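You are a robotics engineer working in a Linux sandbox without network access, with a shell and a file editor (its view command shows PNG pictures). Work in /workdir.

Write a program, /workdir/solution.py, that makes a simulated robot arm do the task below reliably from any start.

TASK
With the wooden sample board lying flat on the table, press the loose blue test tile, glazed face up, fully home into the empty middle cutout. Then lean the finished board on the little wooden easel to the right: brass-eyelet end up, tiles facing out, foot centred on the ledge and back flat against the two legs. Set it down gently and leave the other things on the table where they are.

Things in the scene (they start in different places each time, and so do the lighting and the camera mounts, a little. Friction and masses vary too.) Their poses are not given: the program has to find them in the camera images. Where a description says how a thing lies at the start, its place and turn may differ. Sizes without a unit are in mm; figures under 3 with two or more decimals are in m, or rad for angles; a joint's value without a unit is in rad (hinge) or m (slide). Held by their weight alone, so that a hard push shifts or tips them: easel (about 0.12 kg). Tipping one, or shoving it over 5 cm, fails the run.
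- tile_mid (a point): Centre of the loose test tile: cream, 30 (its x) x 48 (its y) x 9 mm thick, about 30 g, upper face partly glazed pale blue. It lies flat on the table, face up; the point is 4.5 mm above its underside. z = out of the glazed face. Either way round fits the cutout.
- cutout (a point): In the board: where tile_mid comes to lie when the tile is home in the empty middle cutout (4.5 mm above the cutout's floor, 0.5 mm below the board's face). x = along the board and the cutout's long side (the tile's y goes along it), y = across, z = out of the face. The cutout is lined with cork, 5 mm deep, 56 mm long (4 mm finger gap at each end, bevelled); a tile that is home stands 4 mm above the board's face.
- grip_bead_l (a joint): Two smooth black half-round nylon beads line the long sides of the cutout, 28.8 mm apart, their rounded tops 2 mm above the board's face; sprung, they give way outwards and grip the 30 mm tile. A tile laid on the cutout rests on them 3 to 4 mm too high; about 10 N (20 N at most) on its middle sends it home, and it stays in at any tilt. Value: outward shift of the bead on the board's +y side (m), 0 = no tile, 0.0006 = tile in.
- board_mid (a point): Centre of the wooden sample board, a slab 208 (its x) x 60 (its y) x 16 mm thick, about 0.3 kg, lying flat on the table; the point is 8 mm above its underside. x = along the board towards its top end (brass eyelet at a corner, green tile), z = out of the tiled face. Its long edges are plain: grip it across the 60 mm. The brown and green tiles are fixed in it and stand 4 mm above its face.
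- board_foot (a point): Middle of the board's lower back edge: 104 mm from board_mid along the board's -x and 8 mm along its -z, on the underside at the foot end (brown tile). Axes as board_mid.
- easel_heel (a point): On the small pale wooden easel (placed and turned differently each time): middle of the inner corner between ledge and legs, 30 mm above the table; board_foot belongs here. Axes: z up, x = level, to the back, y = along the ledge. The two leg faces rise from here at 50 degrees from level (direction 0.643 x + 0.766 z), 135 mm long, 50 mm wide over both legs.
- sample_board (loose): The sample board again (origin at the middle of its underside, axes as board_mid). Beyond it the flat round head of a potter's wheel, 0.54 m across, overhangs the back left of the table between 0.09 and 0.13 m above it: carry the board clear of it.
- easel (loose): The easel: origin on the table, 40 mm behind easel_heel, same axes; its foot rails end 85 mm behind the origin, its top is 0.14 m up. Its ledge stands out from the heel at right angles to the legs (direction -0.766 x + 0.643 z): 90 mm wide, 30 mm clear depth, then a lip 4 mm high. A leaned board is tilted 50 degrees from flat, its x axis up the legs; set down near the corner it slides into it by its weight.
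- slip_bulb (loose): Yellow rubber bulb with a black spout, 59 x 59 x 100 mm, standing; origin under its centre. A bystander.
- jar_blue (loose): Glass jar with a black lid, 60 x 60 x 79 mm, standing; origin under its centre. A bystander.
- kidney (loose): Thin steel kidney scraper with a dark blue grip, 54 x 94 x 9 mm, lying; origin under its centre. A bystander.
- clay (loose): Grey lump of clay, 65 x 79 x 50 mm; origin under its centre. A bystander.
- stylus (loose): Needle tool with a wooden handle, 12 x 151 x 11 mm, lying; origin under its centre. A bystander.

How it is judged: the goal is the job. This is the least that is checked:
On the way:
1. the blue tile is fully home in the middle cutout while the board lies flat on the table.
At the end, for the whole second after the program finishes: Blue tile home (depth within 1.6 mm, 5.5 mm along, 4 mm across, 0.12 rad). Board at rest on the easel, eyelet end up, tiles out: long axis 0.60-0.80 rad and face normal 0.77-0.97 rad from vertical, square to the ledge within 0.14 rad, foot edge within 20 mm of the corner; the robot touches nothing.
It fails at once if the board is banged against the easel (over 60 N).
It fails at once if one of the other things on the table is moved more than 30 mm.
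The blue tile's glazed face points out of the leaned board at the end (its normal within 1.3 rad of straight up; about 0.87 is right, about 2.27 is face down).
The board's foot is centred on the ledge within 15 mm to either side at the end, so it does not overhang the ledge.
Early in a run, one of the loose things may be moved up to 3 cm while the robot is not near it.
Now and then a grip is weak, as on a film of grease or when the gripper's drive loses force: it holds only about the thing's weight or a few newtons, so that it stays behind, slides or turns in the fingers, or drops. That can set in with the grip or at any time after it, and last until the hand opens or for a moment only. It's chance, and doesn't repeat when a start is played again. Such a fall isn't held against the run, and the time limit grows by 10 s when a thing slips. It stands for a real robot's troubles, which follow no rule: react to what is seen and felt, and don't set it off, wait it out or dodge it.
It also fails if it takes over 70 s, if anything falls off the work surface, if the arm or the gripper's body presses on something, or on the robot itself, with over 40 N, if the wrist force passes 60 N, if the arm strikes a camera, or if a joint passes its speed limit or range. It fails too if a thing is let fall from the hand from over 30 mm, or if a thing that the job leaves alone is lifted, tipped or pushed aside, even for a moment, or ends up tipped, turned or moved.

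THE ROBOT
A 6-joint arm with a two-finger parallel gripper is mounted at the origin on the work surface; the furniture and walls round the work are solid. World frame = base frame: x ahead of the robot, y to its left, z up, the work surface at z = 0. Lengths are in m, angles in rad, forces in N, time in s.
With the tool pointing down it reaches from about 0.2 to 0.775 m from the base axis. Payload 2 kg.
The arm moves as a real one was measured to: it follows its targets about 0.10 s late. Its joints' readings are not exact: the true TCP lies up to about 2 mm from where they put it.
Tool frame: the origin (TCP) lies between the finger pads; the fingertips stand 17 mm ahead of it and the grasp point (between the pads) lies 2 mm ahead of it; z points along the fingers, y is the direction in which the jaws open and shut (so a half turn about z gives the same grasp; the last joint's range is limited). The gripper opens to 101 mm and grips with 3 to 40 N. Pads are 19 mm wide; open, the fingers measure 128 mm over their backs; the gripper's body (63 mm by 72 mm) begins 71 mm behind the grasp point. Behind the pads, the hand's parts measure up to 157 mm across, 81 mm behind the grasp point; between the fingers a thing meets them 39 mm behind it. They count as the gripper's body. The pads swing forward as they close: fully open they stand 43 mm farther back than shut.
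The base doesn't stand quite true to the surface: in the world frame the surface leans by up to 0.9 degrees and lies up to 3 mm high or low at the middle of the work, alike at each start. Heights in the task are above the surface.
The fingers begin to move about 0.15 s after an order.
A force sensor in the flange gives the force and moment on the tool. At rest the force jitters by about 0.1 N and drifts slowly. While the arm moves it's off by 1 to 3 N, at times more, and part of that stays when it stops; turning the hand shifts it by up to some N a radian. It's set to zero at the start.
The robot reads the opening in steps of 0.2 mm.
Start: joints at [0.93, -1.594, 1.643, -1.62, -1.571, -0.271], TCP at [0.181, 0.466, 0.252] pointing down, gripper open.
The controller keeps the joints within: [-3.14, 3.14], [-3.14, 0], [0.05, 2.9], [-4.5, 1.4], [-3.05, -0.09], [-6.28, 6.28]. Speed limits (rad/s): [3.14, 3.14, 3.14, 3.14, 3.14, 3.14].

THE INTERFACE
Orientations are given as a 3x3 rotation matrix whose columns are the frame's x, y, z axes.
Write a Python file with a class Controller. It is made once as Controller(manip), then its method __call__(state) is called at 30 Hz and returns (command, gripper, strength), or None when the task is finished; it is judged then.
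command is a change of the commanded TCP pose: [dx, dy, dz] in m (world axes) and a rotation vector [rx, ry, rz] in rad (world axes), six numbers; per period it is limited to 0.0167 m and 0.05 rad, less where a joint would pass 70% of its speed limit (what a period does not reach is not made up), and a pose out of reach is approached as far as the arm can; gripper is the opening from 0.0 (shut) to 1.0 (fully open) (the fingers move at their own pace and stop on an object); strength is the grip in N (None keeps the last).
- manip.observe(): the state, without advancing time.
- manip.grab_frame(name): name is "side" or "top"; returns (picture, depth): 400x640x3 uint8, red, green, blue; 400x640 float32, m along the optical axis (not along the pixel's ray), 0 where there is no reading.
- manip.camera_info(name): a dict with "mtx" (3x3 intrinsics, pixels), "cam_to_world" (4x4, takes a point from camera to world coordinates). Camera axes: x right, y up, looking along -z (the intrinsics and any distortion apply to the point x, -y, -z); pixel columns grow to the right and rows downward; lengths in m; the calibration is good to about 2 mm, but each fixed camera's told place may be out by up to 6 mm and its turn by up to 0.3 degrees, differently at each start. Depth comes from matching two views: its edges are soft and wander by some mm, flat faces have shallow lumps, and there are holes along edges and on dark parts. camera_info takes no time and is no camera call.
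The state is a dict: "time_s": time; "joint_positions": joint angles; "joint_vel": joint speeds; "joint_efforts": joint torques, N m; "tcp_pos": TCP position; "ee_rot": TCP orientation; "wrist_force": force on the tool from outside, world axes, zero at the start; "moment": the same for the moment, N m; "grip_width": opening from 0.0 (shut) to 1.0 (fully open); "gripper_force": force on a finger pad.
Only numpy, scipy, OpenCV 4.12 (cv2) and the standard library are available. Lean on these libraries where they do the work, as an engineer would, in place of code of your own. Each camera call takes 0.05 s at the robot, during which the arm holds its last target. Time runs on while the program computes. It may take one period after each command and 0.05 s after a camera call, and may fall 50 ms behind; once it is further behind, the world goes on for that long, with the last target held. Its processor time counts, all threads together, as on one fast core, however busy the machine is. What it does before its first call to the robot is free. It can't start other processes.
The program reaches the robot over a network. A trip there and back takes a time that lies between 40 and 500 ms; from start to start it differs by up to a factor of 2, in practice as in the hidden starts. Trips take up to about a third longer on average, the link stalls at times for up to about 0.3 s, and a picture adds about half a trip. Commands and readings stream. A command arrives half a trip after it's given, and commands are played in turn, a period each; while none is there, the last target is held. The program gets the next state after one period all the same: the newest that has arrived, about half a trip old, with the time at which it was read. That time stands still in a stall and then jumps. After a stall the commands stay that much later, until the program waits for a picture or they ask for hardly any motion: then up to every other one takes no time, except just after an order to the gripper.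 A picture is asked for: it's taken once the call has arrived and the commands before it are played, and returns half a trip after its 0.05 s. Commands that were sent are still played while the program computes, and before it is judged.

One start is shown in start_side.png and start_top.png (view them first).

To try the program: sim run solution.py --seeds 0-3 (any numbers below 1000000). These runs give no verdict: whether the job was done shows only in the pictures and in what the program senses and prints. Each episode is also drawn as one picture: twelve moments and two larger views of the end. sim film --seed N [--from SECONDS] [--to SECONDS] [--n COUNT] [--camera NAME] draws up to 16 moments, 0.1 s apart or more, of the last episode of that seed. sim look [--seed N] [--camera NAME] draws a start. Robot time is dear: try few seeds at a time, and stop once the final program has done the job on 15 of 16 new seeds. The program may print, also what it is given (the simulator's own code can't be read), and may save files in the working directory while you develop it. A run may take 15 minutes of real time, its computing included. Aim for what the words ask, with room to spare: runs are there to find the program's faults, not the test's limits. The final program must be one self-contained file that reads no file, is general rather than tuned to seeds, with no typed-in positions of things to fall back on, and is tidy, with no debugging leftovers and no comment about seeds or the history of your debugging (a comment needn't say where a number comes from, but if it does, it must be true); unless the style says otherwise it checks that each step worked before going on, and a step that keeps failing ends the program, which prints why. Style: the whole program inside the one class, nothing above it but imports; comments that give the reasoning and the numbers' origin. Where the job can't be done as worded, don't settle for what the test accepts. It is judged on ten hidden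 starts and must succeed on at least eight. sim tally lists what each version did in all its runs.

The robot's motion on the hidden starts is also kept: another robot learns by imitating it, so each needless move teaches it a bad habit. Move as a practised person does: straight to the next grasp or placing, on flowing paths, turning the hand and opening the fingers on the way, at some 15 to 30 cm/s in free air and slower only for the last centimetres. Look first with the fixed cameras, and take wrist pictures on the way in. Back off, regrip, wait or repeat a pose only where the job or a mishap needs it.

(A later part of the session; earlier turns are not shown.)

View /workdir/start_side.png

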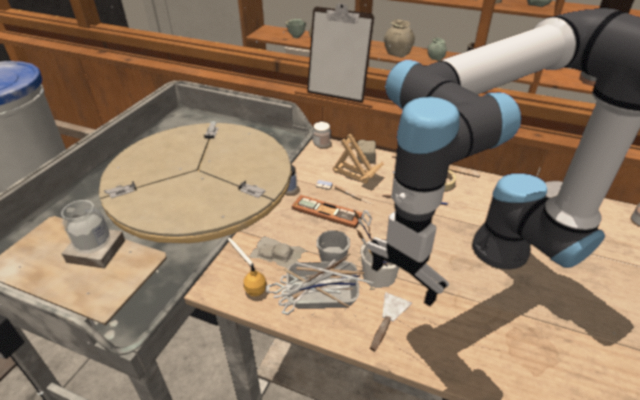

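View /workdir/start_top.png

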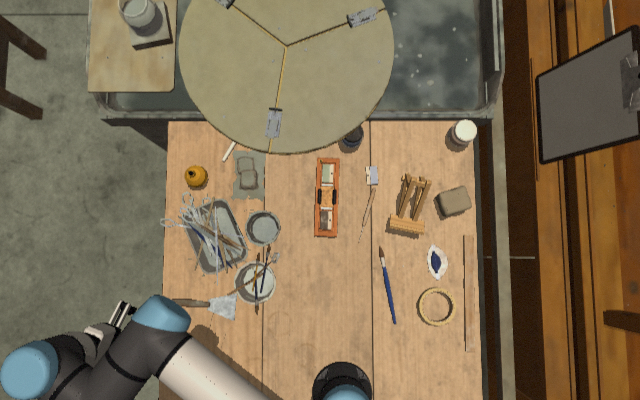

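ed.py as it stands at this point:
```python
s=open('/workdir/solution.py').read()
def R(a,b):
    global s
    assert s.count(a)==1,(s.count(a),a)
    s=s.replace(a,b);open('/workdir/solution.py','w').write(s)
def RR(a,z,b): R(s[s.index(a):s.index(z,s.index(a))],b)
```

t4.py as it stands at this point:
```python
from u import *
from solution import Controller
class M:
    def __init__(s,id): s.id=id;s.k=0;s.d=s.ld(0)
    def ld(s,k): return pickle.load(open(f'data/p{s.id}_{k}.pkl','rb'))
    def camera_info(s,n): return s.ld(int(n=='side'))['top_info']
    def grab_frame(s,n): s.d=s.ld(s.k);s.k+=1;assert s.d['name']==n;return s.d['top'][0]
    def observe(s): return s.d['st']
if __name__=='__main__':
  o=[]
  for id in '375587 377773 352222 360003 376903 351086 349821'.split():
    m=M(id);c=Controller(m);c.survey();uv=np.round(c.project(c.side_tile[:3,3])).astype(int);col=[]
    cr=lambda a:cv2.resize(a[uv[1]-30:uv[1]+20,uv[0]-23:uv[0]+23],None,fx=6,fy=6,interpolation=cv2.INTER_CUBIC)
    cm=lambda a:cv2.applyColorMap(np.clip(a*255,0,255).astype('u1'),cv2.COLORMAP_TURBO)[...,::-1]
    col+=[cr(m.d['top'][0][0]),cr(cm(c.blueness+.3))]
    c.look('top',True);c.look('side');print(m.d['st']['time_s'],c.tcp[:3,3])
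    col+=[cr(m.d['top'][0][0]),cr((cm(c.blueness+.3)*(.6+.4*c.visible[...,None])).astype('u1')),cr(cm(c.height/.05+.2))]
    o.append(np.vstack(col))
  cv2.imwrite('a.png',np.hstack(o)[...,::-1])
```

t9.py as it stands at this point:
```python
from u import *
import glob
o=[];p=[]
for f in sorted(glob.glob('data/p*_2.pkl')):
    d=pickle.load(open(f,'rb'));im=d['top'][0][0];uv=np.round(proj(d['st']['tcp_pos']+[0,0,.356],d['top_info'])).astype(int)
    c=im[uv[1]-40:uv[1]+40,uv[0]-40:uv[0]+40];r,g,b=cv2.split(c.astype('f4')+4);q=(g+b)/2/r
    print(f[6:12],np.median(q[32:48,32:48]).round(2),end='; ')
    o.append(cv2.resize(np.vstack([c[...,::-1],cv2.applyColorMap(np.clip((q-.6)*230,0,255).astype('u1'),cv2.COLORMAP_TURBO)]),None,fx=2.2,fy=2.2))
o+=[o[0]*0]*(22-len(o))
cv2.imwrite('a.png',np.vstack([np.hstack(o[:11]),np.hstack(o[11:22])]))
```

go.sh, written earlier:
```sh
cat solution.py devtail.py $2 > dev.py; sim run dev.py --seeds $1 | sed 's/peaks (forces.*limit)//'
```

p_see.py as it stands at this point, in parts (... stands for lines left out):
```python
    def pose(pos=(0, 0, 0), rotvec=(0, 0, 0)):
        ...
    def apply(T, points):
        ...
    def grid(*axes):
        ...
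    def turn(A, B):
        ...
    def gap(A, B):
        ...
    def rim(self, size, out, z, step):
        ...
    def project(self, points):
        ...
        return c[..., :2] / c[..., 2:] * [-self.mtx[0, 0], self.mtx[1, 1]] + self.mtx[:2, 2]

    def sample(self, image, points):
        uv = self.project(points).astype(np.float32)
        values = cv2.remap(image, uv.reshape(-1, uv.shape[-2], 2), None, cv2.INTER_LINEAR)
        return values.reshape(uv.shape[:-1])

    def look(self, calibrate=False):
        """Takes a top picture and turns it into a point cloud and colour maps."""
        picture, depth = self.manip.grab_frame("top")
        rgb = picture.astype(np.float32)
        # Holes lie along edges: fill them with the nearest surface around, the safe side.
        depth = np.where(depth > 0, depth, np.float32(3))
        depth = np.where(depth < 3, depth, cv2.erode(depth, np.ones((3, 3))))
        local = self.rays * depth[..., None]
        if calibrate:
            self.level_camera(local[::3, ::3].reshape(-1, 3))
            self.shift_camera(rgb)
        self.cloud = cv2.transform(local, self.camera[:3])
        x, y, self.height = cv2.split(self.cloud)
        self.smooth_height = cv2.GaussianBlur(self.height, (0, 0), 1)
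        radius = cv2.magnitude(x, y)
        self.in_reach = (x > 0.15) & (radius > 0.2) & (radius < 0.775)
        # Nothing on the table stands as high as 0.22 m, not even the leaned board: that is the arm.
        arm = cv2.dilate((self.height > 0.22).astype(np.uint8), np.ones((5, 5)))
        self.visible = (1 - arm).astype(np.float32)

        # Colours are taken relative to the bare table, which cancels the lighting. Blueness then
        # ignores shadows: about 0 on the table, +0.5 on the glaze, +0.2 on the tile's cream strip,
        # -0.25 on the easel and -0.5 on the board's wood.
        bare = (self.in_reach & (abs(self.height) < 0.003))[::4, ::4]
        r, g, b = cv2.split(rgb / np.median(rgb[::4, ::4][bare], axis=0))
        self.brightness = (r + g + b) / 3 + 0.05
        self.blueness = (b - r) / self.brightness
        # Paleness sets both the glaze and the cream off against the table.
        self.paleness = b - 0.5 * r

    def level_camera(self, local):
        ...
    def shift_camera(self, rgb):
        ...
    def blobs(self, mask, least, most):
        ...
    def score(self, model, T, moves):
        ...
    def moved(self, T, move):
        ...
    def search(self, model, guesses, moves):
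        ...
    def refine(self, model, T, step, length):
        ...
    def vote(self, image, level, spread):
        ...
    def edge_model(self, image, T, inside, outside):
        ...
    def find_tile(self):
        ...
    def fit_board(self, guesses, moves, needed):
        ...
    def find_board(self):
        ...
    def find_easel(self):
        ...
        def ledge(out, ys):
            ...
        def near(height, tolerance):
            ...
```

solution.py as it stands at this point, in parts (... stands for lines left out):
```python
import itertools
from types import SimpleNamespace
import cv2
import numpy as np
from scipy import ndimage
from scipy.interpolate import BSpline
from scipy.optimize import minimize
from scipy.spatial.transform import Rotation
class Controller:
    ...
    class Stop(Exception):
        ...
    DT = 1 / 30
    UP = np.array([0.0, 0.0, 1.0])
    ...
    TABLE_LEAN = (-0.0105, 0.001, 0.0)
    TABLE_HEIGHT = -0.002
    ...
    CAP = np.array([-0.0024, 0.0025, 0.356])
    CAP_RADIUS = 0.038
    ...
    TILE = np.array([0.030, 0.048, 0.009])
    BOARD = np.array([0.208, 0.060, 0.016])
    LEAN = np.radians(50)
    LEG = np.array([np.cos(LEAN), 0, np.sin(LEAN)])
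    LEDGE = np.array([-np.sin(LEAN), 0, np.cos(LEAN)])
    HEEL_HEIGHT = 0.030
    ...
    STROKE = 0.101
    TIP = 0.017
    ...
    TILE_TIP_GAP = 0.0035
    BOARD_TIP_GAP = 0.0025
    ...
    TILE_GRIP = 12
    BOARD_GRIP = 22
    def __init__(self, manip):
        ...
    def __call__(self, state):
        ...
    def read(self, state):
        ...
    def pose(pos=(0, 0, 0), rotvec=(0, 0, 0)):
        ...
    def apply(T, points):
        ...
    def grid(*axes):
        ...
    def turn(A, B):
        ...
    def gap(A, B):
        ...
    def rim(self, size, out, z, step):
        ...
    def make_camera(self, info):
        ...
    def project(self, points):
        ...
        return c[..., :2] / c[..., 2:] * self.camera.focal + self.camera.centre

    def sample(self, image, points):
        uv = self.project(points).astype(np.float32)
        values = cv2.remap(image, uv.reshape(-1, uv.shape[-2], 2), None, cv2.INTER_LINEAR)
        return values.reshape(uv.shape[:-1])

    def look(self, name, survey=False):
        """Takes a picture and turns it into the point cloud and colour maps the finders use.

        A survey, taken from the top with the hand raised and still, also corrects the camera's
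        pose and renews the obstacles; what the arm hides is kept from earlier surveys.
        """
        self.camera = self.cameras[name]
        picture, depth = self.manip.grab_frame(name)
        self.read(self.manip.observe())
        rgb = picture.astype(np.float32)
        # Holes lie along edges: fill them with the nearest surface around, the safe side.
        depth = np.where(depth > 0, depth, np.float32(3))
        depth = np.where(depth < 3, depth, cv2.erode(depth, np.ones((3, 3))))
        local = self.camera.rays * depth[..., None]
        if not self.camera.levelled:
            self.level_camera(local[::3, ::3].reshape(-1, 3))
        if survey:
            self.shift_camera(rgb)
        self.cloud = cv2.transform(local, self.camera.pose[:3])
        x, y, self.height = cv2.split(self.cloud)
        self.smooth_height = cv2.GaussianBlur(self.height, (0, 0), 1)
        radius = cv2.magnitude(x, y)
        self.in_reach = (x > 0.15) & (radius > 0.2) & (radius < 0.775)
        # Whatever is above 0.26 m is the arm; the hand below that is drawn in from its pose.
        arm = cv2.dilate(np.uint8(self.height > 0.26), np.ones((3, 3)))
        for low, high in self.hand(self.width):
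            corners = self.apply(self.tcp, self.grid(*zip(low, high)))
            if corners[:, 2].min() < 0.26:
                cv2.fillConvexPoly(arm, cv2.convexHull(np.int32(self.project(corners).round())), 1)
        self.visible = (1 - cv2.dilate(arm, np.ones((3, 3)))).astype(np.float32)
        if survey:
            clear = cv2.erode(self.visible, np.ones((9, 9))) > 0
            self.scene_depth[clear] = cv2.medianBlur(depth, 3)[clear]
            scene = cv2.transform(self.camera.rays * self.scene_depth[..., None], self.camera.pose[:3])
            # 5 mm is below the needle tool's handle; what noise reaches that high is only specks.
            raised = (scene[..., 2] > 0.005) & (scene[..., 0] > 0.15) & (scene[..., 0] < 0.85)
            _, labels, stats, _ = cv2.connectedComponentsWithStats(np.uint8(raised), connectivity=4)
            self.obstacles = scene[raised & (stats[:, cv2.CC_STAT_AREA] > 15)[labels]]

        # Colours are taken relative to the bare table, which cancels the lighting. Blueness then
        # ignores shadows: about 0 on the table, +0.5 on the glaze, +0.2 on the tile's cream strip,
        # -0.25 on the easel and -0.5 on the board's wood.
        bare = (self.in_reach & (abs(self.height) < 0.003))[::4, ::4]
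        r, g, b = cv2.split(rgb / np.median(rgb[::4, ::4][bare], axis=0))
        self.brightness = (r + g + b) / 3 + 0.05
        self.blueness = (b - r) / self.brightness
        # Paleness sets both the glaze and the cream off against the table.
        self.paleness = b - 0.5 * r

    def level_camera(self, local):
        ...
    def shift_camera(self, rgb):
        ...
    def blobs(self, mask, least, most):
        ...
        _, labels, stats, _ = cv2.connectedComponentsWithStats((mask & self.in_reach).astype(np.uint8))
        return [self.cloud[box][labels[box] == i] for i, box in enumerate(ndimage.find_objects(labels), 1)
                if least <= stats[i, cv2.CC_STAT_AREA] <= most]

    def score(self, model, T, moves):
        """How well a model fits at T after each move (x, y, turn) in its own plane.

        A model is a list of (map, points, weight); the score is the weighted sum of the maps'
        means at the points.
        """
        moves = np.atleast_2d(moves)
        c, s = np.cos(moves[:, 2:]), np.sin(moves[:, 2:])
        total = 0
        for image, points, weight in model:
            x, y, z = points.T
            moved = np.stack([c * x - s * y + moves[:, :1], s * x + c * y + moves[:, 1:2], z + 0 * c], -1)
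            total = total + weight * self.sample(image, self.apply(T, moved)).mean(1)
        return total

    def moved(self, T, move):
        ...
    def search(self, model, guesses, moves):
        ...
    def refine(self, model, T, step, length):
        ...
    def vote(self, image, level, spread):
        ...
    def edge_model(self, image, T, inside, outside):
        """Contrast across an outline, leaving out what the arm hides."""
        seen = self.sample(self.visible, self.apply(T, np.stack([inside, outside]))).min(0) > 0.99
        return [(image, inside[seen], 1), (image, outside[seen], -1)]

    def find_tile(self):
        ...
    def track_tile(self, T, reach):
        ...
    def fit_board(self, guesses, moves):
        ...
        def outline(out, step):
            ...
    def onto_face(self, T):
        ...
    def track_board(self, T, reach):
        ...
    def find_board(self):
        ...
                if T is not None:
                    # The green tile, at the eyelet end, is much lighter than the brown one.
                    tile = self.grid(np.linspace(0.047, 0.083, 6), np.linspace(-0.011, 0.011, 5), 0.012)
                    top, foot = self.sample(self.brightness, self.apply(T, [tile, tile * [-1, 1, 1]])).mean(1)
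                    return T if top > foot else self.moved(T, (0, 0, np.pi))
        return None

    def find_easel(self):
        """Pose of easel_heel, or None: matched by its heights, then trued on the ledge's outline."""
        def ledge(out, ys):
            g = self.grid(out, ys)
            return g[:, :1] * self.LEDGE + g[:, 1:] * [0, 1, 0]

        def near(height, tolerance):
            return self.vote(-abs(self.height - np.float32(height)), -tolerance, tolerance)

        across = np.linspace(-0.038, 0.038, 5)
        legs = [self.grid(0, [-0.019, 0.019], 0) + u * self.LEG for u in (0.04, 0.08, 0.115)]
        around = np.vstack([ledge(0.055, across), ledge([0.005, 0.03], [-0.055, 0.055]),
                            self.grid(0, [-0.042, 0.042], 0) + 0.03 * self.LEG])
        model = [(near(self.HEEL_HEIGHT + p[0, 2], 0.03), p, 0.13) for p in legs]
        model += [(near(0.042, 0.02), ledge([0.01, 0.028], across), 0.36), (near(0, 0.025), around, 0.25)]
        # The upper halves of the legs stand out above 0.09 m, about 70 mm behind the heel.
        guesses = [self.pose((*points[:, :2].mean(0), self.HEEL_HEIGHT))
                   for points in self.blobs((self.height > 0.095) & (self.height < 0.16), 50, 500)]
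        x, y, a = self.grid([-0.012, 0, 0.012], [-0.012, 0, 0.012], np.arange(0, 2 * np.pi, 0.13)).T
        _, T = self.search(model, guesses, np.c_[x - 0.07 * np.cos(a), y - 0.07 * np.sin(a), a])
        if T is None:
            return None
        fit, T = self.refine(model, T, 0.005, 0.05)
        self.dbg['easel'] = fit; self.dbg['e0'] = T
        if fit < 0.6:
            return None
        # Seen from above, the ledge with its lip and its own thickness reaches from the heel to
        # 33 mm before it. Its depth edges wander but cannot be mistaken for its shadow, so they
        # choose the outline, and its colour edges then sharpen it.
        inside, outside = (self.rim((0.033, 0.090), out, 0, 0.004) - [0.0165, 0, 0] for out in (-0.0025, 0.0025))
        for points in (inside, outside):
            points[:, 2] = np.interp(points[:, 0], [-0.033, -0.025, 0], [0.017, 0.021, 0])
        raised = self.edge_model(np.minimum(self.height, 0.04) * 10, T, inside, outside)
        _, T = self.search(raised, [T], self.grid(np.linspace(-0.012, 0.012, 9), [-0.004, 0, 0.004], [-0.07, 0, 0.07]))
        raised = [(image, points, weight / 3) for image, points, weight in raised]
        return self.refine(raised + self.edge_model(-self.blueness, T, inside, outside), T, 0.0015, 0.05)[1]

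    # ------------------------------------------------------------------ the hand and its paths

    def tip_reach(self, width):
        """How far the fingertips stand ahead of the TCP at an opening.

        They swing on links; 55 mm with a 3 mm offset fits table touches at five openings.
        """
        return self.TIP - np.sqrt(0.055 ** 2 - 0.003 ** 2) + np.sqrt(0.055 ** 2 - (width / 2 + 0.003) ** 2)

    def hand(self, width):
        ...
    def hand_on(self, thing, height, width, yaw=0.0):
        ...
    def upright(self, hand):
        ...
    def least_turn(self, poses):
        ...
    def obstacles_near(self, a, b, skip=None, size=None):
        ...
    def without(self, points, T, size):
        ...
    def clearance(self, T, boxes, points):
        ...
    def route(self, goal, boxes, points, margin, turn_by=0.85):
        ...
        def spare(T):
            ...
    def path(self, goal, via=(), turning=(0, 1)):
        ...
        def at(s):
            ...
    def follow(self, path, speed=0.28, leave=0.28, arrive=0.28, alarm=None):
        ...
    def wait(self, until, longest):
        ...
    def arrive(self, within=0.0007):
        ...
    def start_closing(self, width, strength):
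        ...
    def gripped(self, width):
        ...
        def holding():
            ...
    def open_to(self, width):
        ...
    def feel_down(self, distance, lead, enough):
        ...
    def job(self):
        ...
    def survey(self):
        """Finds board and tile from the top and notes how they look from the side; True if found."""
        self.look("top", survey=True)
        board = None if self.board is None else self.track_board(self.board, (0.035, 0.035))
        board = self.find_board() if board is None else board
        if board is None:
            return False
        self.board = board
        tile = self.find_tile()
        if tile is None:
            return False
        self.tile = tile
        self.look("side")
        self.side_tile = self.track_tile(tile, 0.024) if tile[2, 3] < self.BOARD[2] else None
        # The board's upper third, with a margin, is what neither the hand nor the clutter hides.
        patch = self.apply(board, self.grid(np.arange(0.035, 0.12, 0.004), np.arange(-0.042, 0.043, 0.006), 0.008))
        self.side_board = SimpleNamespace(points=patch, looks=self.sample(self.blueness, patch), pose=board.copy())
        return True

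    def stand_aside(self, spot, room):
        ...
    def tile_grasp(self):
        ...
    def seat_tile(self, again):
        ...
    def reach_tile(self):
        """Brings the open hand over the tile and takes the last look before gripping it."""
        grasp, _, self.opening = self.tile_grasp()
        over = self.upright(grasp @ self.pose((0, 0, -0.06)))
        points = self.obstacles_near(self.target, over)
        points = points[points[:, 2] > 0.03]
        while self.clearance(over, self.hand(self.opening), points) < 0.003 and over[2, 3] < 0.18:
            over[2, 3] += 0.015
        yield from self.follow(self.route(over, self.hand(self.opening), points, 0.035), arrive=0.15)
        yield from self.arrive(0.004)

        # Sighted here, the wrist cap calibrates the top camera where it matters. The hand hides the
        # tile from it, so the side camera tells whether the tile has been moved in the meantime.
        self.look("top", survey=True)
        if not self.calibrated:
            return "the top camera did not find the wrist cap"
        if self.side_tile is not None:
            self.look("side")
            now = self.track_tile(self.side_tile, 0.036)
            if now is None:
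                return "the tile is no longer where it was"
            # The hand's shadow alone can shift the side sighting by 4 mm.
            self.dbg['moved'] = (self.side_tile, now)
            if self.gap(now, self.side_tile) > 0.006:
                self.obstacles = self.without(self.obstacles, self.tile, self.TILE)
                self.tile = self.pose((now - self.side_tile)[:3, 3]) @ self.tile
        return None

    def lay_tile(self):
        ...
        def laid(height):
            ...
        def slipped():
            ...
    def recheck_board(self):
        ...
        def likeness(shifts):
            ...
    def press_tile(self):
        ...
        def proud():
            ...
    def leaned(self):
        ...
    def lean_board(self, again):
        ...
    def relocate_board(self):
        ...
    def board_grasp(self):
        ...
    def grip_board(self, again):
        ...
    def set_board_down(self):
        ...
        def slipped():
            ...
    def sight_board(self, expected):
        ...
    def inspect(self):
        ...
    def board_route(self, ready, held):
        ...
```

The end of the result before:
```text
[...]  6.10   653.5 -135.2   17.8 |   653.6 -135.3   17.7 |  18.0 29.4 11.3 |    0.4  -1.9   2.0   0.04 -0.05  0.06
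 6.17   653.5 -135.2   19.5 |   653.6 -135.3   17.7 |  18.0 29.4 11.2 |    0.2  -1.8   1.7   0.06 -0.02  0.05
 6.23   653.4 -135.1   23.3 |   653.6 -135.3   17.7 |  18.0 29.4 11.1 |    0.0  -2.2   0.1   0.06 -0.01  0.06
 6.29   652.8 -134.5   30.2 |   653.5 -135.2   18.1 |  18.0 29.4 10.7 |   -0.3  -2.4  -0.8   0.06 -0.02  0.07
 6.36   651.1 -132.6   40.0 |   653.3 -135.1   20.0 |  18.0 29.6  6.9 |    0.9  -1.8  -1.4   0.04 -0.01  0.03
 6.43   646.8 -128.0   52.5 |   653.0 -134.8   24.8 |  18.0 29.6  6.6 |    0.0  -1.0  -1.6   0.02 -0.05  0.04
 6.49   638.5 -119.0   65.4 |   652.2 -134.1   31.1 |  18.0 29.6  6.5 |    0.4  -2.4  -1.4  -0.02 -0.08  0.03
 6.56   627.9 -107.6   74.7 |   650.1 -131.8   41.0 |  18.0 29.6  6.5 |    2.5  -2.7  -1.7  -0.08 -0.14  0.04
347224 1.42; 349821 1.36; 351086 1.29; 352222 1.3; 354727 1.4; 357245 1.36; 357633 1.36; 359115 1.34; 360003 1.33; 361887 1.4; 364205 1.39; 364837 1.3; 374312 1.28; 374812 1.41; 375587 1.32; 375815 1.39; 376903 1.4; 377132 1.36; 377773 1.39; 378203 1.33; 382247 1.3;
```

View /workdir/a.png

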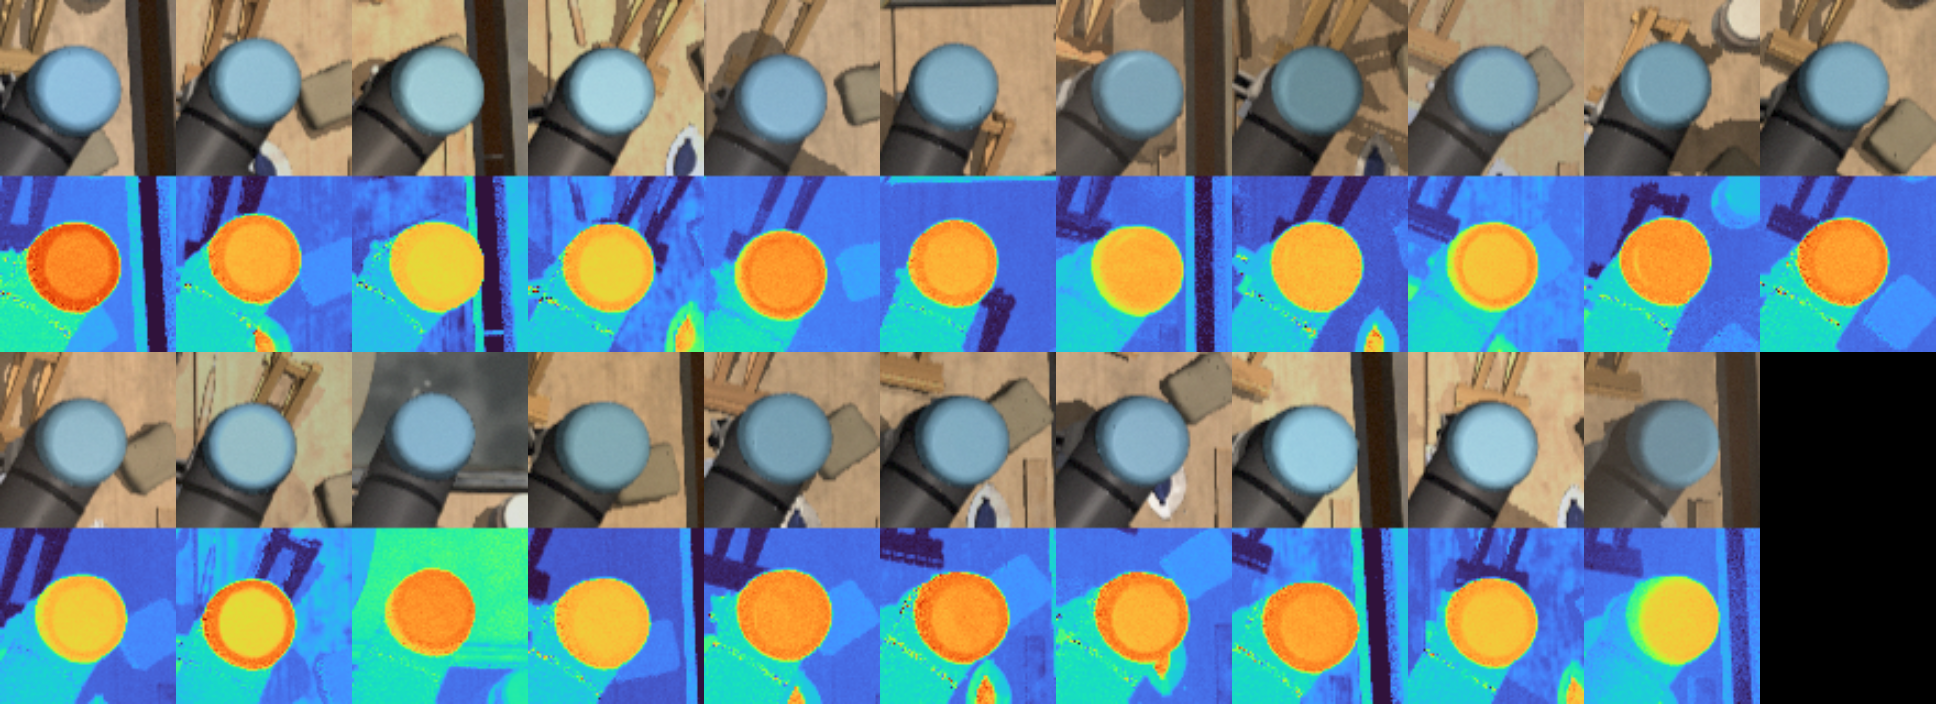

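```bash
cd /workdir; cp solution.py old.py; python3 - <<'E'
from ed import R,RR
R("self.shift_camera(rgb)","self.shift_camera(rgb, depth)")
R("def shift_camera(self, rgb):","def shift_camera(self, rgb, depth):")
RR("        r, g, b = cv2.split(rgb[v:","        mask = cv2.morphologyEx(mask, cv2.MORPH_OPEN, cv2.getS",'''        r, g, b = cv2.split(cv2.GaussianBlur(rgb[v:v + 90, u:u + 90], (0, 0), 0.6) + 4)
        tint = (g + b) / (2 * r)
        # The cut lies between the cap's tint and that of the grey wrist beside it, nearer the
        # grey because glare can wash out one side of the cap.
        distance = (self.camera.pose[:3, 3] - cap) @ self.camera.pose[:3, 2]
        grey = np.percentile(tint[depth[v:v + 90, u:u + 90] < distance + 0.1], 20)
        mask = np.uint8(tint > grey + 0.4 * (np.median(tint[37:53, 37:53]) - grey))
''')
RR("        scale = (self.camera","            slope =",'''        radius = np.sqrt(stats[blob, cv2.CC_STAT_AREA] / np.pi) * distance / self.camera.focal[1]
        self.dbg['cap'] = radius * 1e3
        if blob and abs(radius - self.CAP_RADIUS) < 0.003:
''')
R("""        above = 0.004
""","""        above = 0.006
""")
R("self.feel_down(2 * above + 0.002,","self.feel_down(2 * above,")
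R("""        self.dbg['set'] =""","""        # Giving up the target's lead takes the pressure off before the fingers open.
        yield self.pose(0.0008 * self.UP) @ self.target
        self.dbg['set'] =""")
RR("        yield from self.wait(lambda: holding()","    def open_to",'''        def settled():
            return holding() or self.width < width - 0.006

        if not (yield from self.wait(settled, 0.9)):
            # The pads report a feeble or skewed grip: take hold afresh before lifting.
            yield from self.open_to(width + 0.008)
            yield from self.start_closing(width, self.strength)
            yield from self.wait(settled, 1.2)
        return abs(self.width - width) < 0.002

''')
E
cat > t9.py <<'E'
from t4 import *
import glob,old
np.set_printoptions(precision=1,suppress=True,legacy='1.25')
o=[]
for f in sorted(glob.glob('data/p*_2.pkl')):
    id=f[6:12];P=[]
    for C in (old.Controller,Controller):
        m=M(id);c=C(m);c.look('top',True);m.k=2;c.look('top',True);P.append(c.camera.pose[:2,3])
    print(id,(P[1]-P[0])*1e3,round(c.dbg['cap'],1),end='; ')
for id in '359115 357245 352222 378203'.split():
    m=M(id);c=Controller(m);m.k=6;d=m.ld(6);c.cameras['top'].pose=d['cam'];c.cameras['top'].levelled=True;c.look('top');e=c.find_easel()
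    u,v=c.project(e[:3,3]).astype(int)-40;im=cv2.resize(d['top'][0][0][v:v+80,u:u+80],None,fx=6,fy=6,interpolation=2)
    q=c.project(c.apply(e,[[0,.045,0],[-.033,.045,.017],[-.033,-.045,.017],[0,-.045,0]]))
    cv2.polylines(im,[np.int32((q-(u,v)+.5)*6)],1,(0,255,0));o.append(im)
cv2.imwrite('a.png',np.hstack(o)[...,::-1])
E
python3 t9.py
```

View /workdir/a.png

```text
347224 [ 0.1 -0.2] 38.1; 349821 [-0.  -0.2] 38.0; 351086 [-0.1 -0.4] 38.8; 352222 [ 0.4 -0.1] 37.9; 354727 [ 0.4 -0.4] 37.8; 357245 [ 0.4 -0.1] 37.6; 357633 [ 0.6 -1.2] 38.1; 359115 [ 0.1 -0.2] 38.1; 360003 [ 0.3 -1.6] 37.9; 361887 [ 0.1 -0.1] 37.9; 364205 [ 0.1 -0.1] 37.6; 364837 [ 0.3 -0.2] 37.9; 374312 [ 0.1 -0.2] 38.2; 374812 [-0.3 -0.2] 38.5; 375587 [ 0.2 -0.2] 38.2; 375815 [ 0.4 -0.1] 38.3; 376903 [ 0.2 -0.4] 38.4; 377132 [ 0.5 -0.2] 38.9; 377773 [ 0.1 -0. ] 38.4; 378203 [ 0.3 -0.4] 38.2; 382247 [1.9 5.1] 37.2;
```

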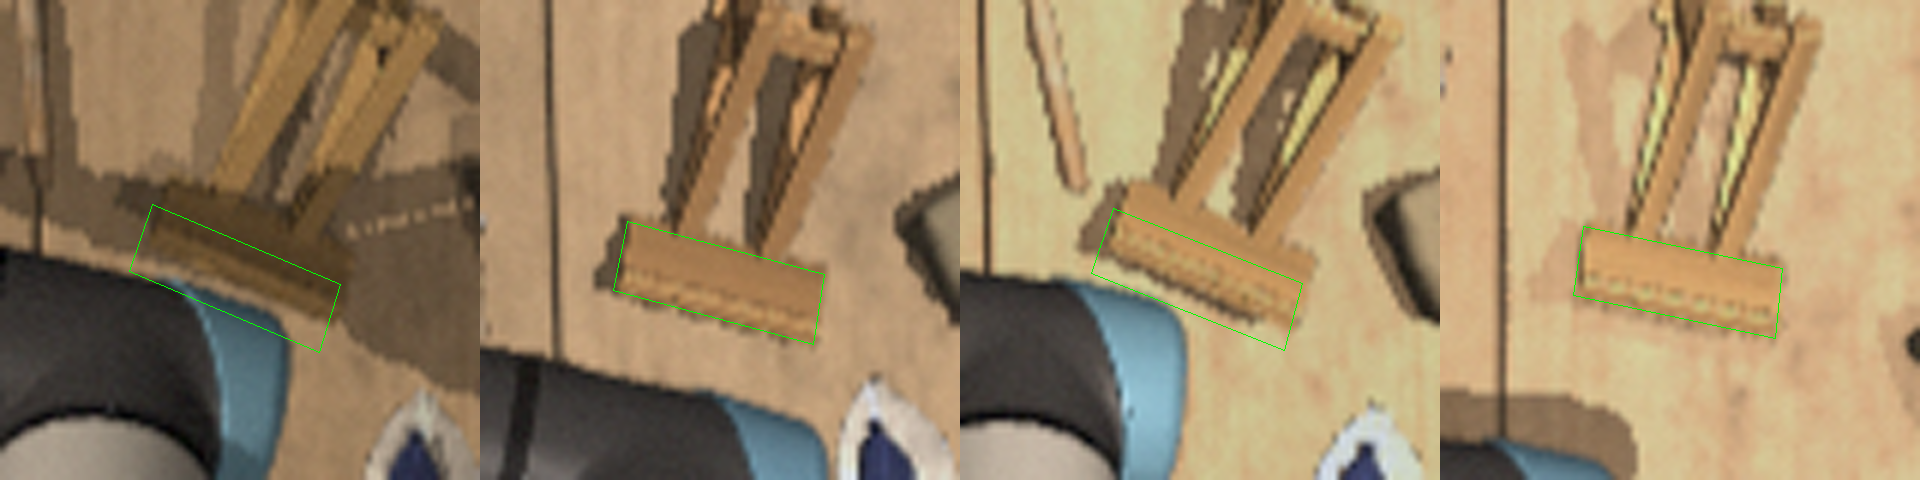

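```bash
cd /workdir; python3 - <<'E'
from ed import R,RR
R('''A model is a list of (map, points, weight); the score is the weighted sum of the maps'
        means at the points.''','''A model is a list of (map, points, weight), a map being an image or a function of
        points; the score is the weighted sum of the maps' means at the points.''')
R("""            total = total + weight * self.sample(image, self.apply(T, moved)).mean(1)
""","""            placed = self.apply(T, moved)
            total = total + weight * (image(placed) if callable(image) else self.sample(image, placed)).mean(1)
""")
R("""        return [(image, inside[seen], 1), (image, outside[seen], -1)]
""","""        if not seen.any():
            seen = ~seen
        return [(image, inside[seen], 1), (image, outside[seen], -1)]
""")
RR("    def find_easel","    # ------------------------------------------------------------------ the hand",'''    def find_easel(self):
        """Pose of easel_heel, or None: matched by its surfaces, then trued on the ledge's outline."""
        def on_surface(points):
            # 1 where the depth picture shows a surface through the point, 0 from 20 mm off it.
            # What the arm hides counts as middling, so that it neither draws nor repels the fit.
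            agree = np.maximum(1 - abs(self.sample(self.height, points) - points[..., 2]) / 0.02, 0)
            return np.where(self.sample(self.visible, points) > 0.99, agree, 0.6)

        def surfaces(n):
            def plane(direction, lengths, ys):
                return self.grid(lengths, ys) @ np.array([direction, (0, 1, 0)])

            across = np.linspace(-0.04, 0.04, n)
            legs = plane(self.LEG, np.linspace(0.02, 0.125, n), [-0.019, 0.019])
            ledge = plane(self.LEDGE, np.linspace(0.006, 0.032, n // 2), across)
            # The table shows before and beside the ledge; parallax is allowed for by ample gaps.
            table = np.vstack([self.grid(-0.045, across[::2], -self.HEEL_HEIGHT),
                               self.grid([-0.015, 0.03], [-0.068, 0.068], -self.HEEL_HEIGHT)])
            return [(on_surface, legs, 0.45), (on_surface, ledge, 0.4), (on_surface, table, 0.15)]

        # The upper halves of the legs stand out above 0.095 m, about 70 mm behind the heel.
        mask = (self.height > 0.095) & (self.height < 0.16) & (self.visible > 0)
        guesses = [self.pose((*points[:, :2].mean(0), self.HEEL_HEIGHT)) for points in self.blobs(mask, 50, 500)]
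        x, y, a = self.grid([-0.008, 0, 0.008], [-0.008, 0, 0.008], np.arange(0, 2 * np.pi, 0.1)).T
        _, T = self.search(surfaces(4), guesses, np.c_[x - 0.07 * np.cos(a), y - 0.07 * np.sin(a), a])
        if T is None:
            return None
        fit, T = self.refine(surfaces(12), T, 0.005, 0.05)
        self.dbg['easel'] = fit; self.dbg['e0'] = T
        if fit < 0.62:
            return None
        # Depth edges wander, so the colour edges have the last word. Seen from above, the ledge
        # with its lip and its own thickness reaches from the heel to 33 mm before it.
        inside, outside = (self.rim((0.033, 0.090), out, 0, 0.004) - [0.0165, 0, 0] for out in (-0.0025, 0.0025))
        for points in (inside, outside):
            points[:, 2] = np.interp(points[:, 0], [-0.033, -0.025, 0], [0.017, 0.021, 0])
        # In a washed-out picture the ledge's shadow looks as yellow as the ledge, but it is not raised.
        wood = 3 * np.clip(self.height, 0, 0.04) - self.blueness
        trued = self.refine(self.edge_model(wood, T, inside, outside), T, 0.002, 0.05)[1]
        return trued if self.gap(trued, T) < 0.007 else T

''')
E
cat > t9.py <<'E'
from t4 import *
import glob,t1,time
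np.set_printoptions(precision=1,suppress=True,legacy='1.25')
o=[];D=[]
f=lambda T:np.r_[T[:2,3]*1e3,np.degrees(np.arctan2(T[1,0],T[0,0]))]
def go(c,im):
    t=time.time();e=c.find_easel();D.append(np.r_[f(np.linalg.inv(e)@c.dbg['e0']),c.dbg['easel']*100,(time.time()-t)*1e3])
    u,v=c.project(e[:3,3]).astype(int)-(28,20);im=cv2.resize(im[v:v+50,u:u+54],None,fx=4,fy=4,interpolation=2)
    q=c.project(c.apply(e,[[0,.045,0],[-.033,.045,.017],[-.033,-.045,.017],[0,-.045,0]]))
    cv2.polylines(im,[np.int32((q-(u,v)+.5)*4)],1,(0,255,0));o.append(im)
for fn in sorted(glob.glob('data/p*_6.pkl')):
    m=M(fn[6:12]);c=Controller(m);m.k=6;d=m.ld(6)
    if d['name']!='top': continue
    c.cameras['top'].pose=d['cam'];c.cameras['top'].levelled=True;c.look('top');go(c,d['top'][0][0])
for i in range(32):
    d=load(i);c=Controller(t1.M(d));c.look('top',True);go(c,d['top'][0][0])
D=np.array(D);print(D.mean(0),D.std(0),D.min(0),D.max(0))
o+=[o[0]*0]*(54-len(o))
cv2.imwrite('a.png',np.vstack([np.hstack(o[i:i+9]) for i in range(0,54,9)])[...,::-1])
E
python3 t9.py
```

View /workdir/a.png

```text
Traceback (most recent call last):
ValueError: not enough values to unpack (expected 2, got 0)

During handling of the above exception, another exception occurred:

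Traceback (most recent call last):
  File "/workdir/t9.py", line 14, in <module>
    c.cameras['top'].pose=d['cam'];c.cameras['top'].levelled=True;c.look('top');go(c,d['top'][0][0])
                                                                                ~~^^^^^^^^^^^^^^^^^^
  File "/workdir/t9.py", line 7, in go
    t=time.time();e=c.find_easel();D.append(np.r_[f(np.linalg.inv(e)@c.dbg['e0']),c.dbg['easel']*100,(time.time()-t)*1e3])
                                                    ~~~~~~~~~~~~~^^^
numpy.linalg.LinAlgError: 0-dimensional array given. Array must be at least two-dimensional
```

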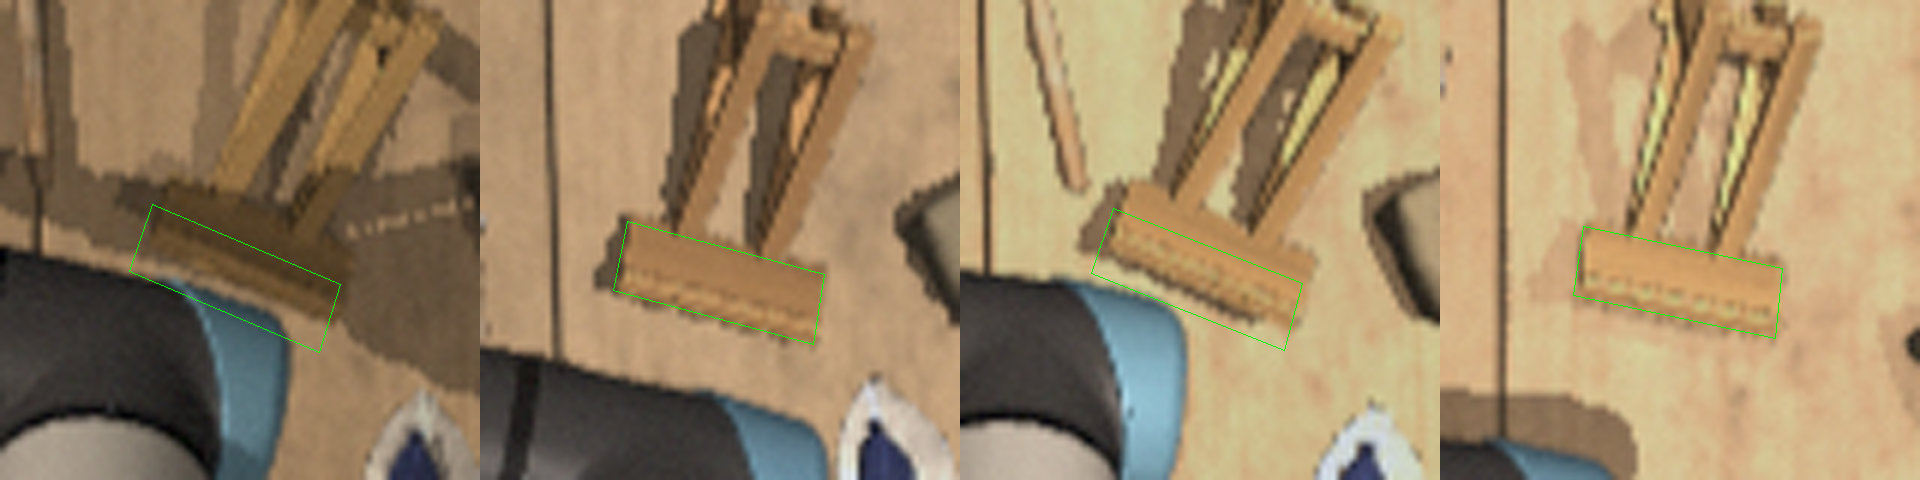

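```bash
cd /workdir; sed -i "s/e=c.find_easel();D/e=c.find_easel()\n    if e is None: print('NONE',fn,c.tcp[:3,3],c.dbg.get('easel')); return\n    D/" t9.py; python3 t9.py
```

View /workdir/a.png

```text
NONE data/p364837_6.pkl [ 0.6 -0.2  0.1] 0.30675253007600545
[-0.9 -0.8 -0.  84.6 30.4] [1.  1.3 1.4 2.8 7. ] [-3.4 -3.3 -3.  78.5 16.5] [ 1.1  1.7  3.7 90.  41.4]
```

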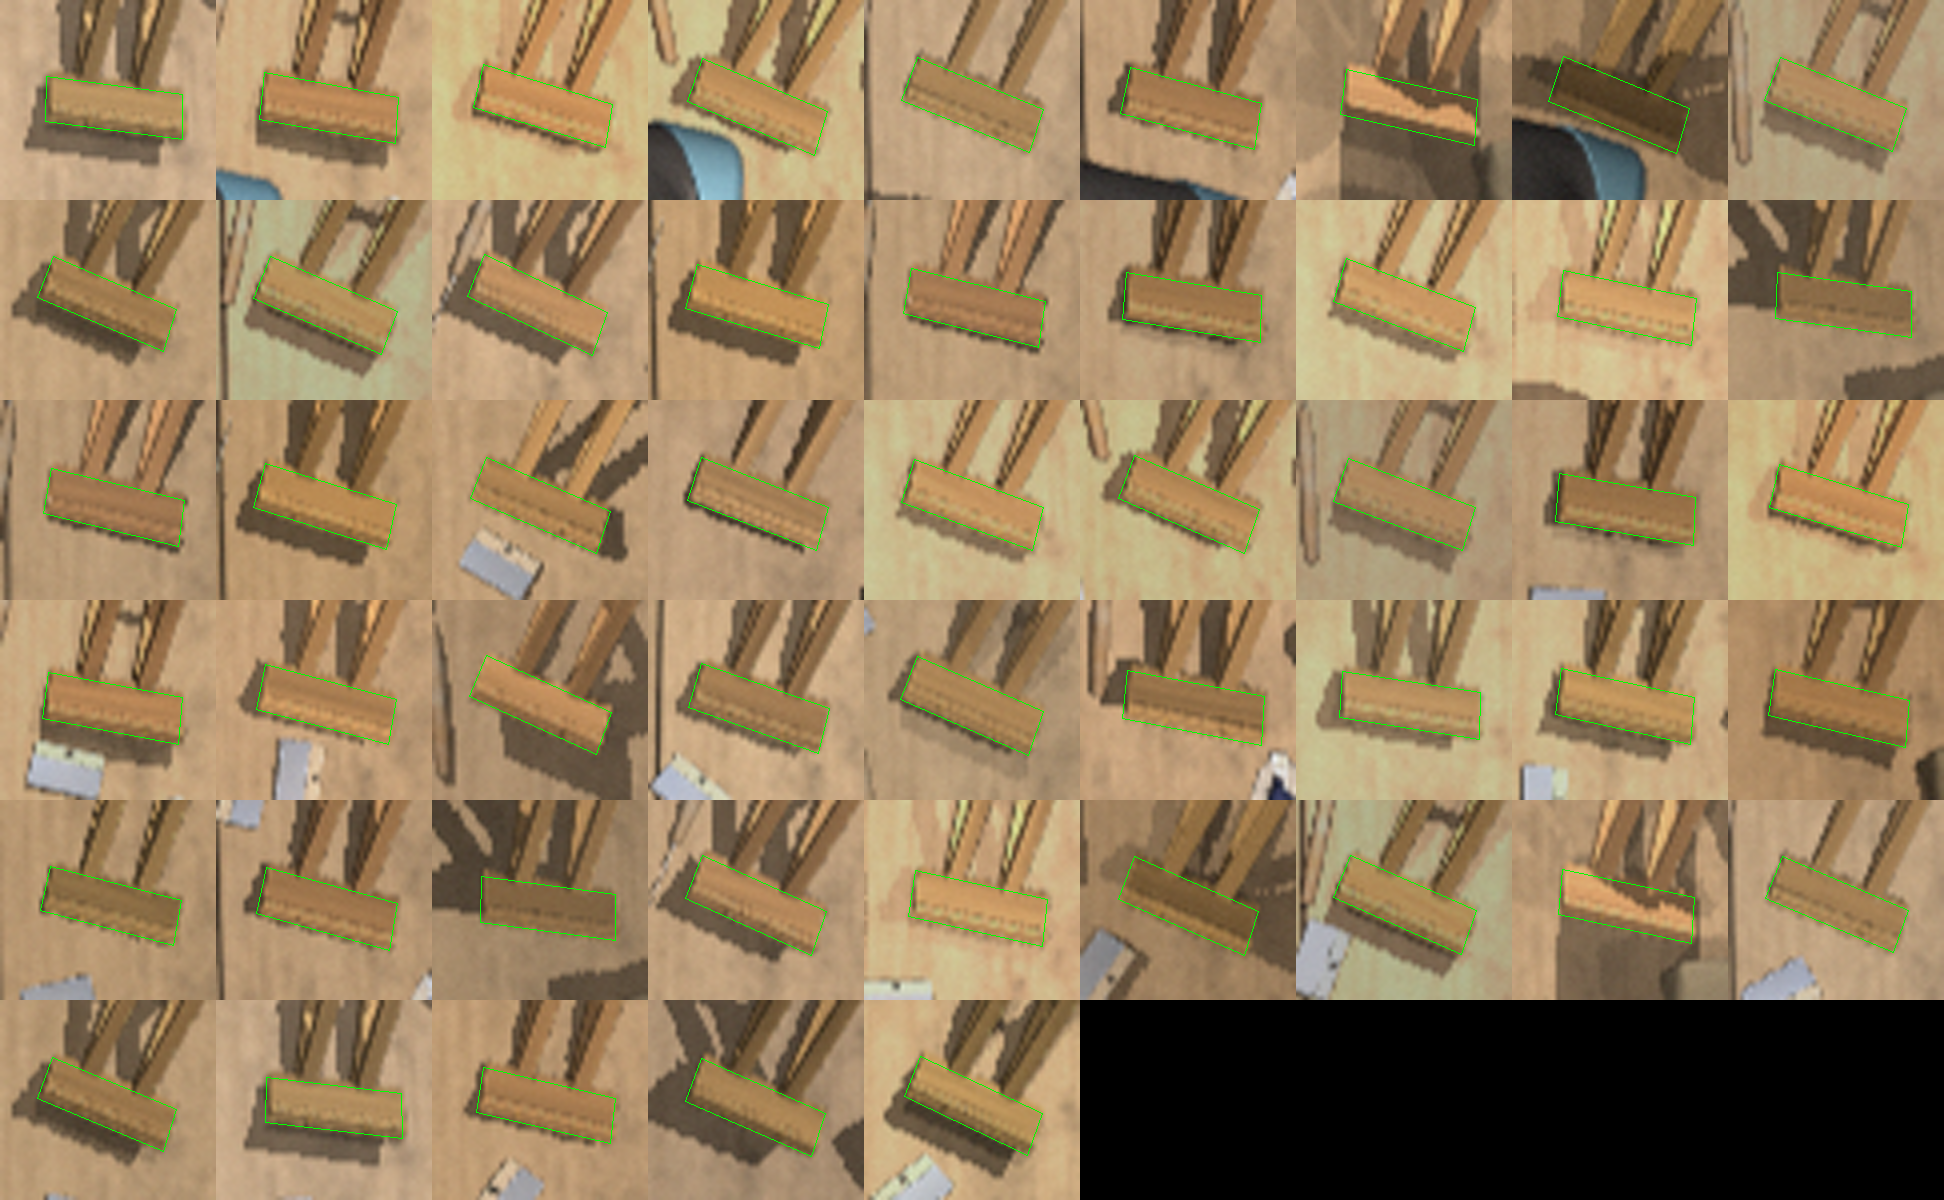

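```bash
cd /workdir; python3 - <<'E'
from ed import R,RR
import ed
R("fit < 0.62","fit < 0.66")
RR("        A survey, taken","        self.camera = self.cameras[name]",'''        A top picture also renews the obstacles; what the arm hides is kept from earlier ones.
        To `calibrate`, the hand must be still and pointing down.
        """
''')
R("        if survey:\n            self.shift","        if calibrate:\n            self.shift")
R("        if survey:\n            clear","        if name == \"top\":\n            clear")
ed.s=ed.s.replace("survey=True","calibrate=True")
R("survey=False","calibrate=False")
E
cat > inj2.py <<'E'
Dev=Controller
class Controller(Dev):
    def set_board_down(s):
        if s.mode==2 and not s.n:
            s.n=1;e=s.easel;s.easel=s.moved(e,(0,.014,0));r=yield from Dev.set_board_down(s);s.easel=e;return r
        return (yield from Dev.set_board_down(s))
    def __call__(s,st):
        s.mode={'375815':0,'375587':1,'361887':2,'377132':3,'377773':4,'352222':5}[s.id]
        r=Dev.__call__(s,st)
        if r is None: return r
        c,w,f=r
        if s.mode!=2 and f==22 and s.opening<.05:
            if s.target[2,3]>(.13,.10,9,.012,.14,.11)[s.mode] and s.n<(1,6,0,6,2,2)[s.mode]: s.n+=1;w=.0600/.101
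        return c,w,f
E
sh go.sh 0-5 inj2.py | cut -c1-170 | grep -v -e rB= -e side0 -e side2
```

```text
seed 0: ran (16.89 s, 0.05 s of it while the program computed)
  : {'wrist_N': 18.51, 'joint_speed': 0.43}
  printed:
    id 375815
    3.2 cap=38.23 side1=0.68 moved=[0.  0.8 0.  0.  0.  0. ] grasp=0.03 0.018 0 0 0.008
    4.3 B[482.8  37.2   8.  -16.9] board0=1.0 1.0
    7.0 T[482.7  37.2  20.9  73.1]
    9.0 press=12.4971 -0.0003
    9.0 bgrasp=0.002 0.074
    10.2 E[ 554.2 -149.    30.   -14.4] easel=0.84
    10.6 route=0 0.0247 0.0407
    12.8 plane0=-0.0019 -0.0351 board1=0.47 0.47 inhand=[-1.3 -1.1  0.   0.  -0.   0.4]
    14.4 set=4.2881 [0.52 0.02 0.41]
    Done: the tile is home and the board leans on the easel.
    15.4 plane0=-0.0017 -0.0039 board1=0.59 0.67 final=[-0.9 -0.9 -0.   0.   0.   0.1] glaze=0.4
seed 1: ran (18.1 s, 0.1 s of it while the program computed)
  : {'wrist_N': 21.68, 'joint_speed': 0.45}
  printed:
    id 375587
    3.4 cap=38.2 side1=0.64 moved=[-0.8 -3.   0.   0.   0.  -0. ] grasp=0.03 0.018 0 0 0.008
    4.5 B[489.8  37.2   8.   15.5] board0=1.0 1.0
    7.6 T[489.6  37.2  21.  -74.5]
    9.7 press=14.4327 -0.0003
    9.8 bgrasp=0.002 0.074
    11.0 E[ 571.  -148.6   30.   -16.8] easel=0.88
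    11.4 route=0 0.0218 0.0402
    12.7 WEAK 3.3
    13.6 plane0=-0.0027 -0.023 board1=0.47 0.47 inhand=[-0.3  0.2  0.  -0.  -0.  -0.2]
    15.4 set=2.8088 [-0.31  0.   -0.08]
    Done: the tile is home and the board leans on the easel.
    16.5 plane0=-0.0023 0.0237 board1=0.62 0.67 final=[-0.   0.3  0.  -0.  -0.  -0.2] glaze=0.4
seed 2: ran (28.07 s, 0.06 s of it while the program computed)
  : {'wrist_N': 23.04, 'joint_speed': 0.64}
  printed:
    id 361887
    3.6 cap=37.81 side1=0.72 moved=[ 0.7 -0.   0.   0.   0.  -0. ] grasp=0.048 0.018 0 0 0.0071
    4.8 B[485.1  68.4   8.  -14.1] board0=1.0 1.0
    7.8 T[485.1  68.4  21.1  75.9]
    11.0 press=14.7858 -0.0003
    11.1 bgrasp=0.002 0.074
    12.3 E[ 572.7 -173.2   30.   -25.9] easel=0.86
    12.7 E[ 578.9 -160.6   30.   -25.9] route=0.02 0.0185 0.0441
    15.1 plane0=-0.0015 -0.0042 board1=0.47 0.47 inhand=[-1.  -0.7  0.   0.  -0.   0.6]
    17.0 E[ 572.7 -173.2   30.   -25.9] set=5.1397 [-0.14  0.04 -0.18]
    18.4 s: the board does not stand square in the easel's corner
    18.1 plane0=-0.0037 0.0095 board1=0.58 0.6 final=[-0.7 13.5  0.  -0.   0.   0.6]
    20.1 B[ 633.2 -187.8  111.4  -24.1] cap=38.18 board1=0.61 1.0 easel=0.3 bgrasp=0.002 0.074
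    22.5 easel=0.61
    23.4 plane0=0.0011 -0.0609 board1=0.48 0.46 inhand=[-0.9  0.5  0.  -0.   0.  -0.3]
    25.5 set=3.0212 [-1.55  0.03 -1.27]
    Done: the tile is home and the board leans on the easel.
    26.5 plane0=-0.0024 -0.001 board1=0.62 0.66 final=[ 0.2 -0.1 -0.  -0.   0.  -0.3] glaze=0.41
seed 3: ran (18.38 s, 0.12 s of it while the program computed)
  : {'wrist_N': 20.23, 'joint_speed': 0.32}
  printed:
    id 377132
    3.5 cap=38.86 side1=0.65 moved=[ 2.5 -0.8  0.   0.   0.   0. ] grasp=0.03 0.018 0 0 0.008
    4.7 B[489.4  95.1   8.    2.9] board0=1.0 1.0
    7.4 T[489.3  95.1  21.   92.9]
    9.7 press=12.1163 -0.0003
    9.7 bgrasp=0.002 0.074
    11.0 E[ 554.4 -191.7   30.   -22.7] easel=0.82
    11.3 route=0.04 0.022 0.0475
    11.9 WEAK 3.4
    14.0 plane0=-0.0015 -0.0435 board1=0.47 0.47 inhand=[-0.5  0.2 -0.   0.  -0.   0.2]
    15.8 set=3.6535 [-0.18  0.01 -0.07]
    Done: the tile is home and the board leans on the easel.
    16.8 plane0=-0.0029 0.0101 board1=0.61 0.66 final=[-0.2  0.6  0.  -0.  -0.  -0.2] glaze=0.4
seed 4: ran (20.2 s, 0.33 s of it while the program computed)
  : {'wrist_N': 20.04, 'joint_speed': 0.44}
  printed:
    id 377773
    3.8 cap=38.37 side1=0.66 moved=[-0. -0.  0.  0.  0. -0.] grasp=0.048 0.018 0 0 0.008
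    5.2 B[498.9  47.4   8.  -14.8] board0=1.0 1.0
    8.3 T[498.8  47.4  21.1  75.2]
    11.6 press=12.3355 -0.0003
    11.6 bgrasp=0.002 0.074
    12.9 E[ 567.6 -215.1   30.   -23.1] easel=0.87
    13.2 route=0.04 0.0187 0.0478
    15.8 plane0=-0.0016 -0.0382 board1=0.48 0.47 inhand=[-2.6 -1.1  0.   0.   0.  -0.1]
    17.5 set=4.0494 [0.61 0.07 0.62]
    Done: the tile is home and the board leans on the easel.
    18.6 plane0=-0.0014 0.0052 board1=0.55 0.6 final=[-2.2 -1.2  0.   0.   0.   0.1] glaze=0.37
seed 5: ran (17.05 s, 0.19 s of it while the program computed)
  : {'wrist_N': 19.03, 'joint_speed': 0.31}
  printed:
    id 352222
    3.2 cap=37.91 side1=0.59 moved=[-0.8  1.5  0.   0.   0.  -0. ] grasp=0.03 0.018 0 0 0.008
    4.3 B[510.4  56.3   8.   -7.6] board0=1.0 1.0
    6.7 T[510.3  56.3  20.6  82.4]
    8.6 press=13.4413 -0.0003
    8.6 bgrasp=0.002 0.074
    9.8 E[ 474.1 -181.3   30.   -26.1] easel=0.8
    10.2 route=0.07 0.0142 0.053
    12.8 plane0=-0.0014 -0.0764 board1=0.47 0.47 inhand=[-2.4 -1.6  0.   0.  -0.   0.5]
    14.4 set=4.3908 [ 0.19 -0.    0.21]
    Done: the tile is home and the board leans on the easel.
    15.5 plane0=-0.0018 0.0244 board1=0.6 0.67 final=[-2.5 -0.9  0.  -0.   0.  -0.2] glaze=0.34
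seed 0 drawn, picture: /workdir/pics/film_91_0.png
seed 1 drawn, picture: /workdir/pics/film_91_1.png
seed 2 drawn, picture: /workdir/pics/film_91_2.png
seed 3 drawn, picture: /workdir/pics/film_91_3.png
seed 4 drawn, picture: /workdir/pics/film_91_4.png
seed 5 drawn, picture: /workdir/pics/film_91_5.png
6 run
```

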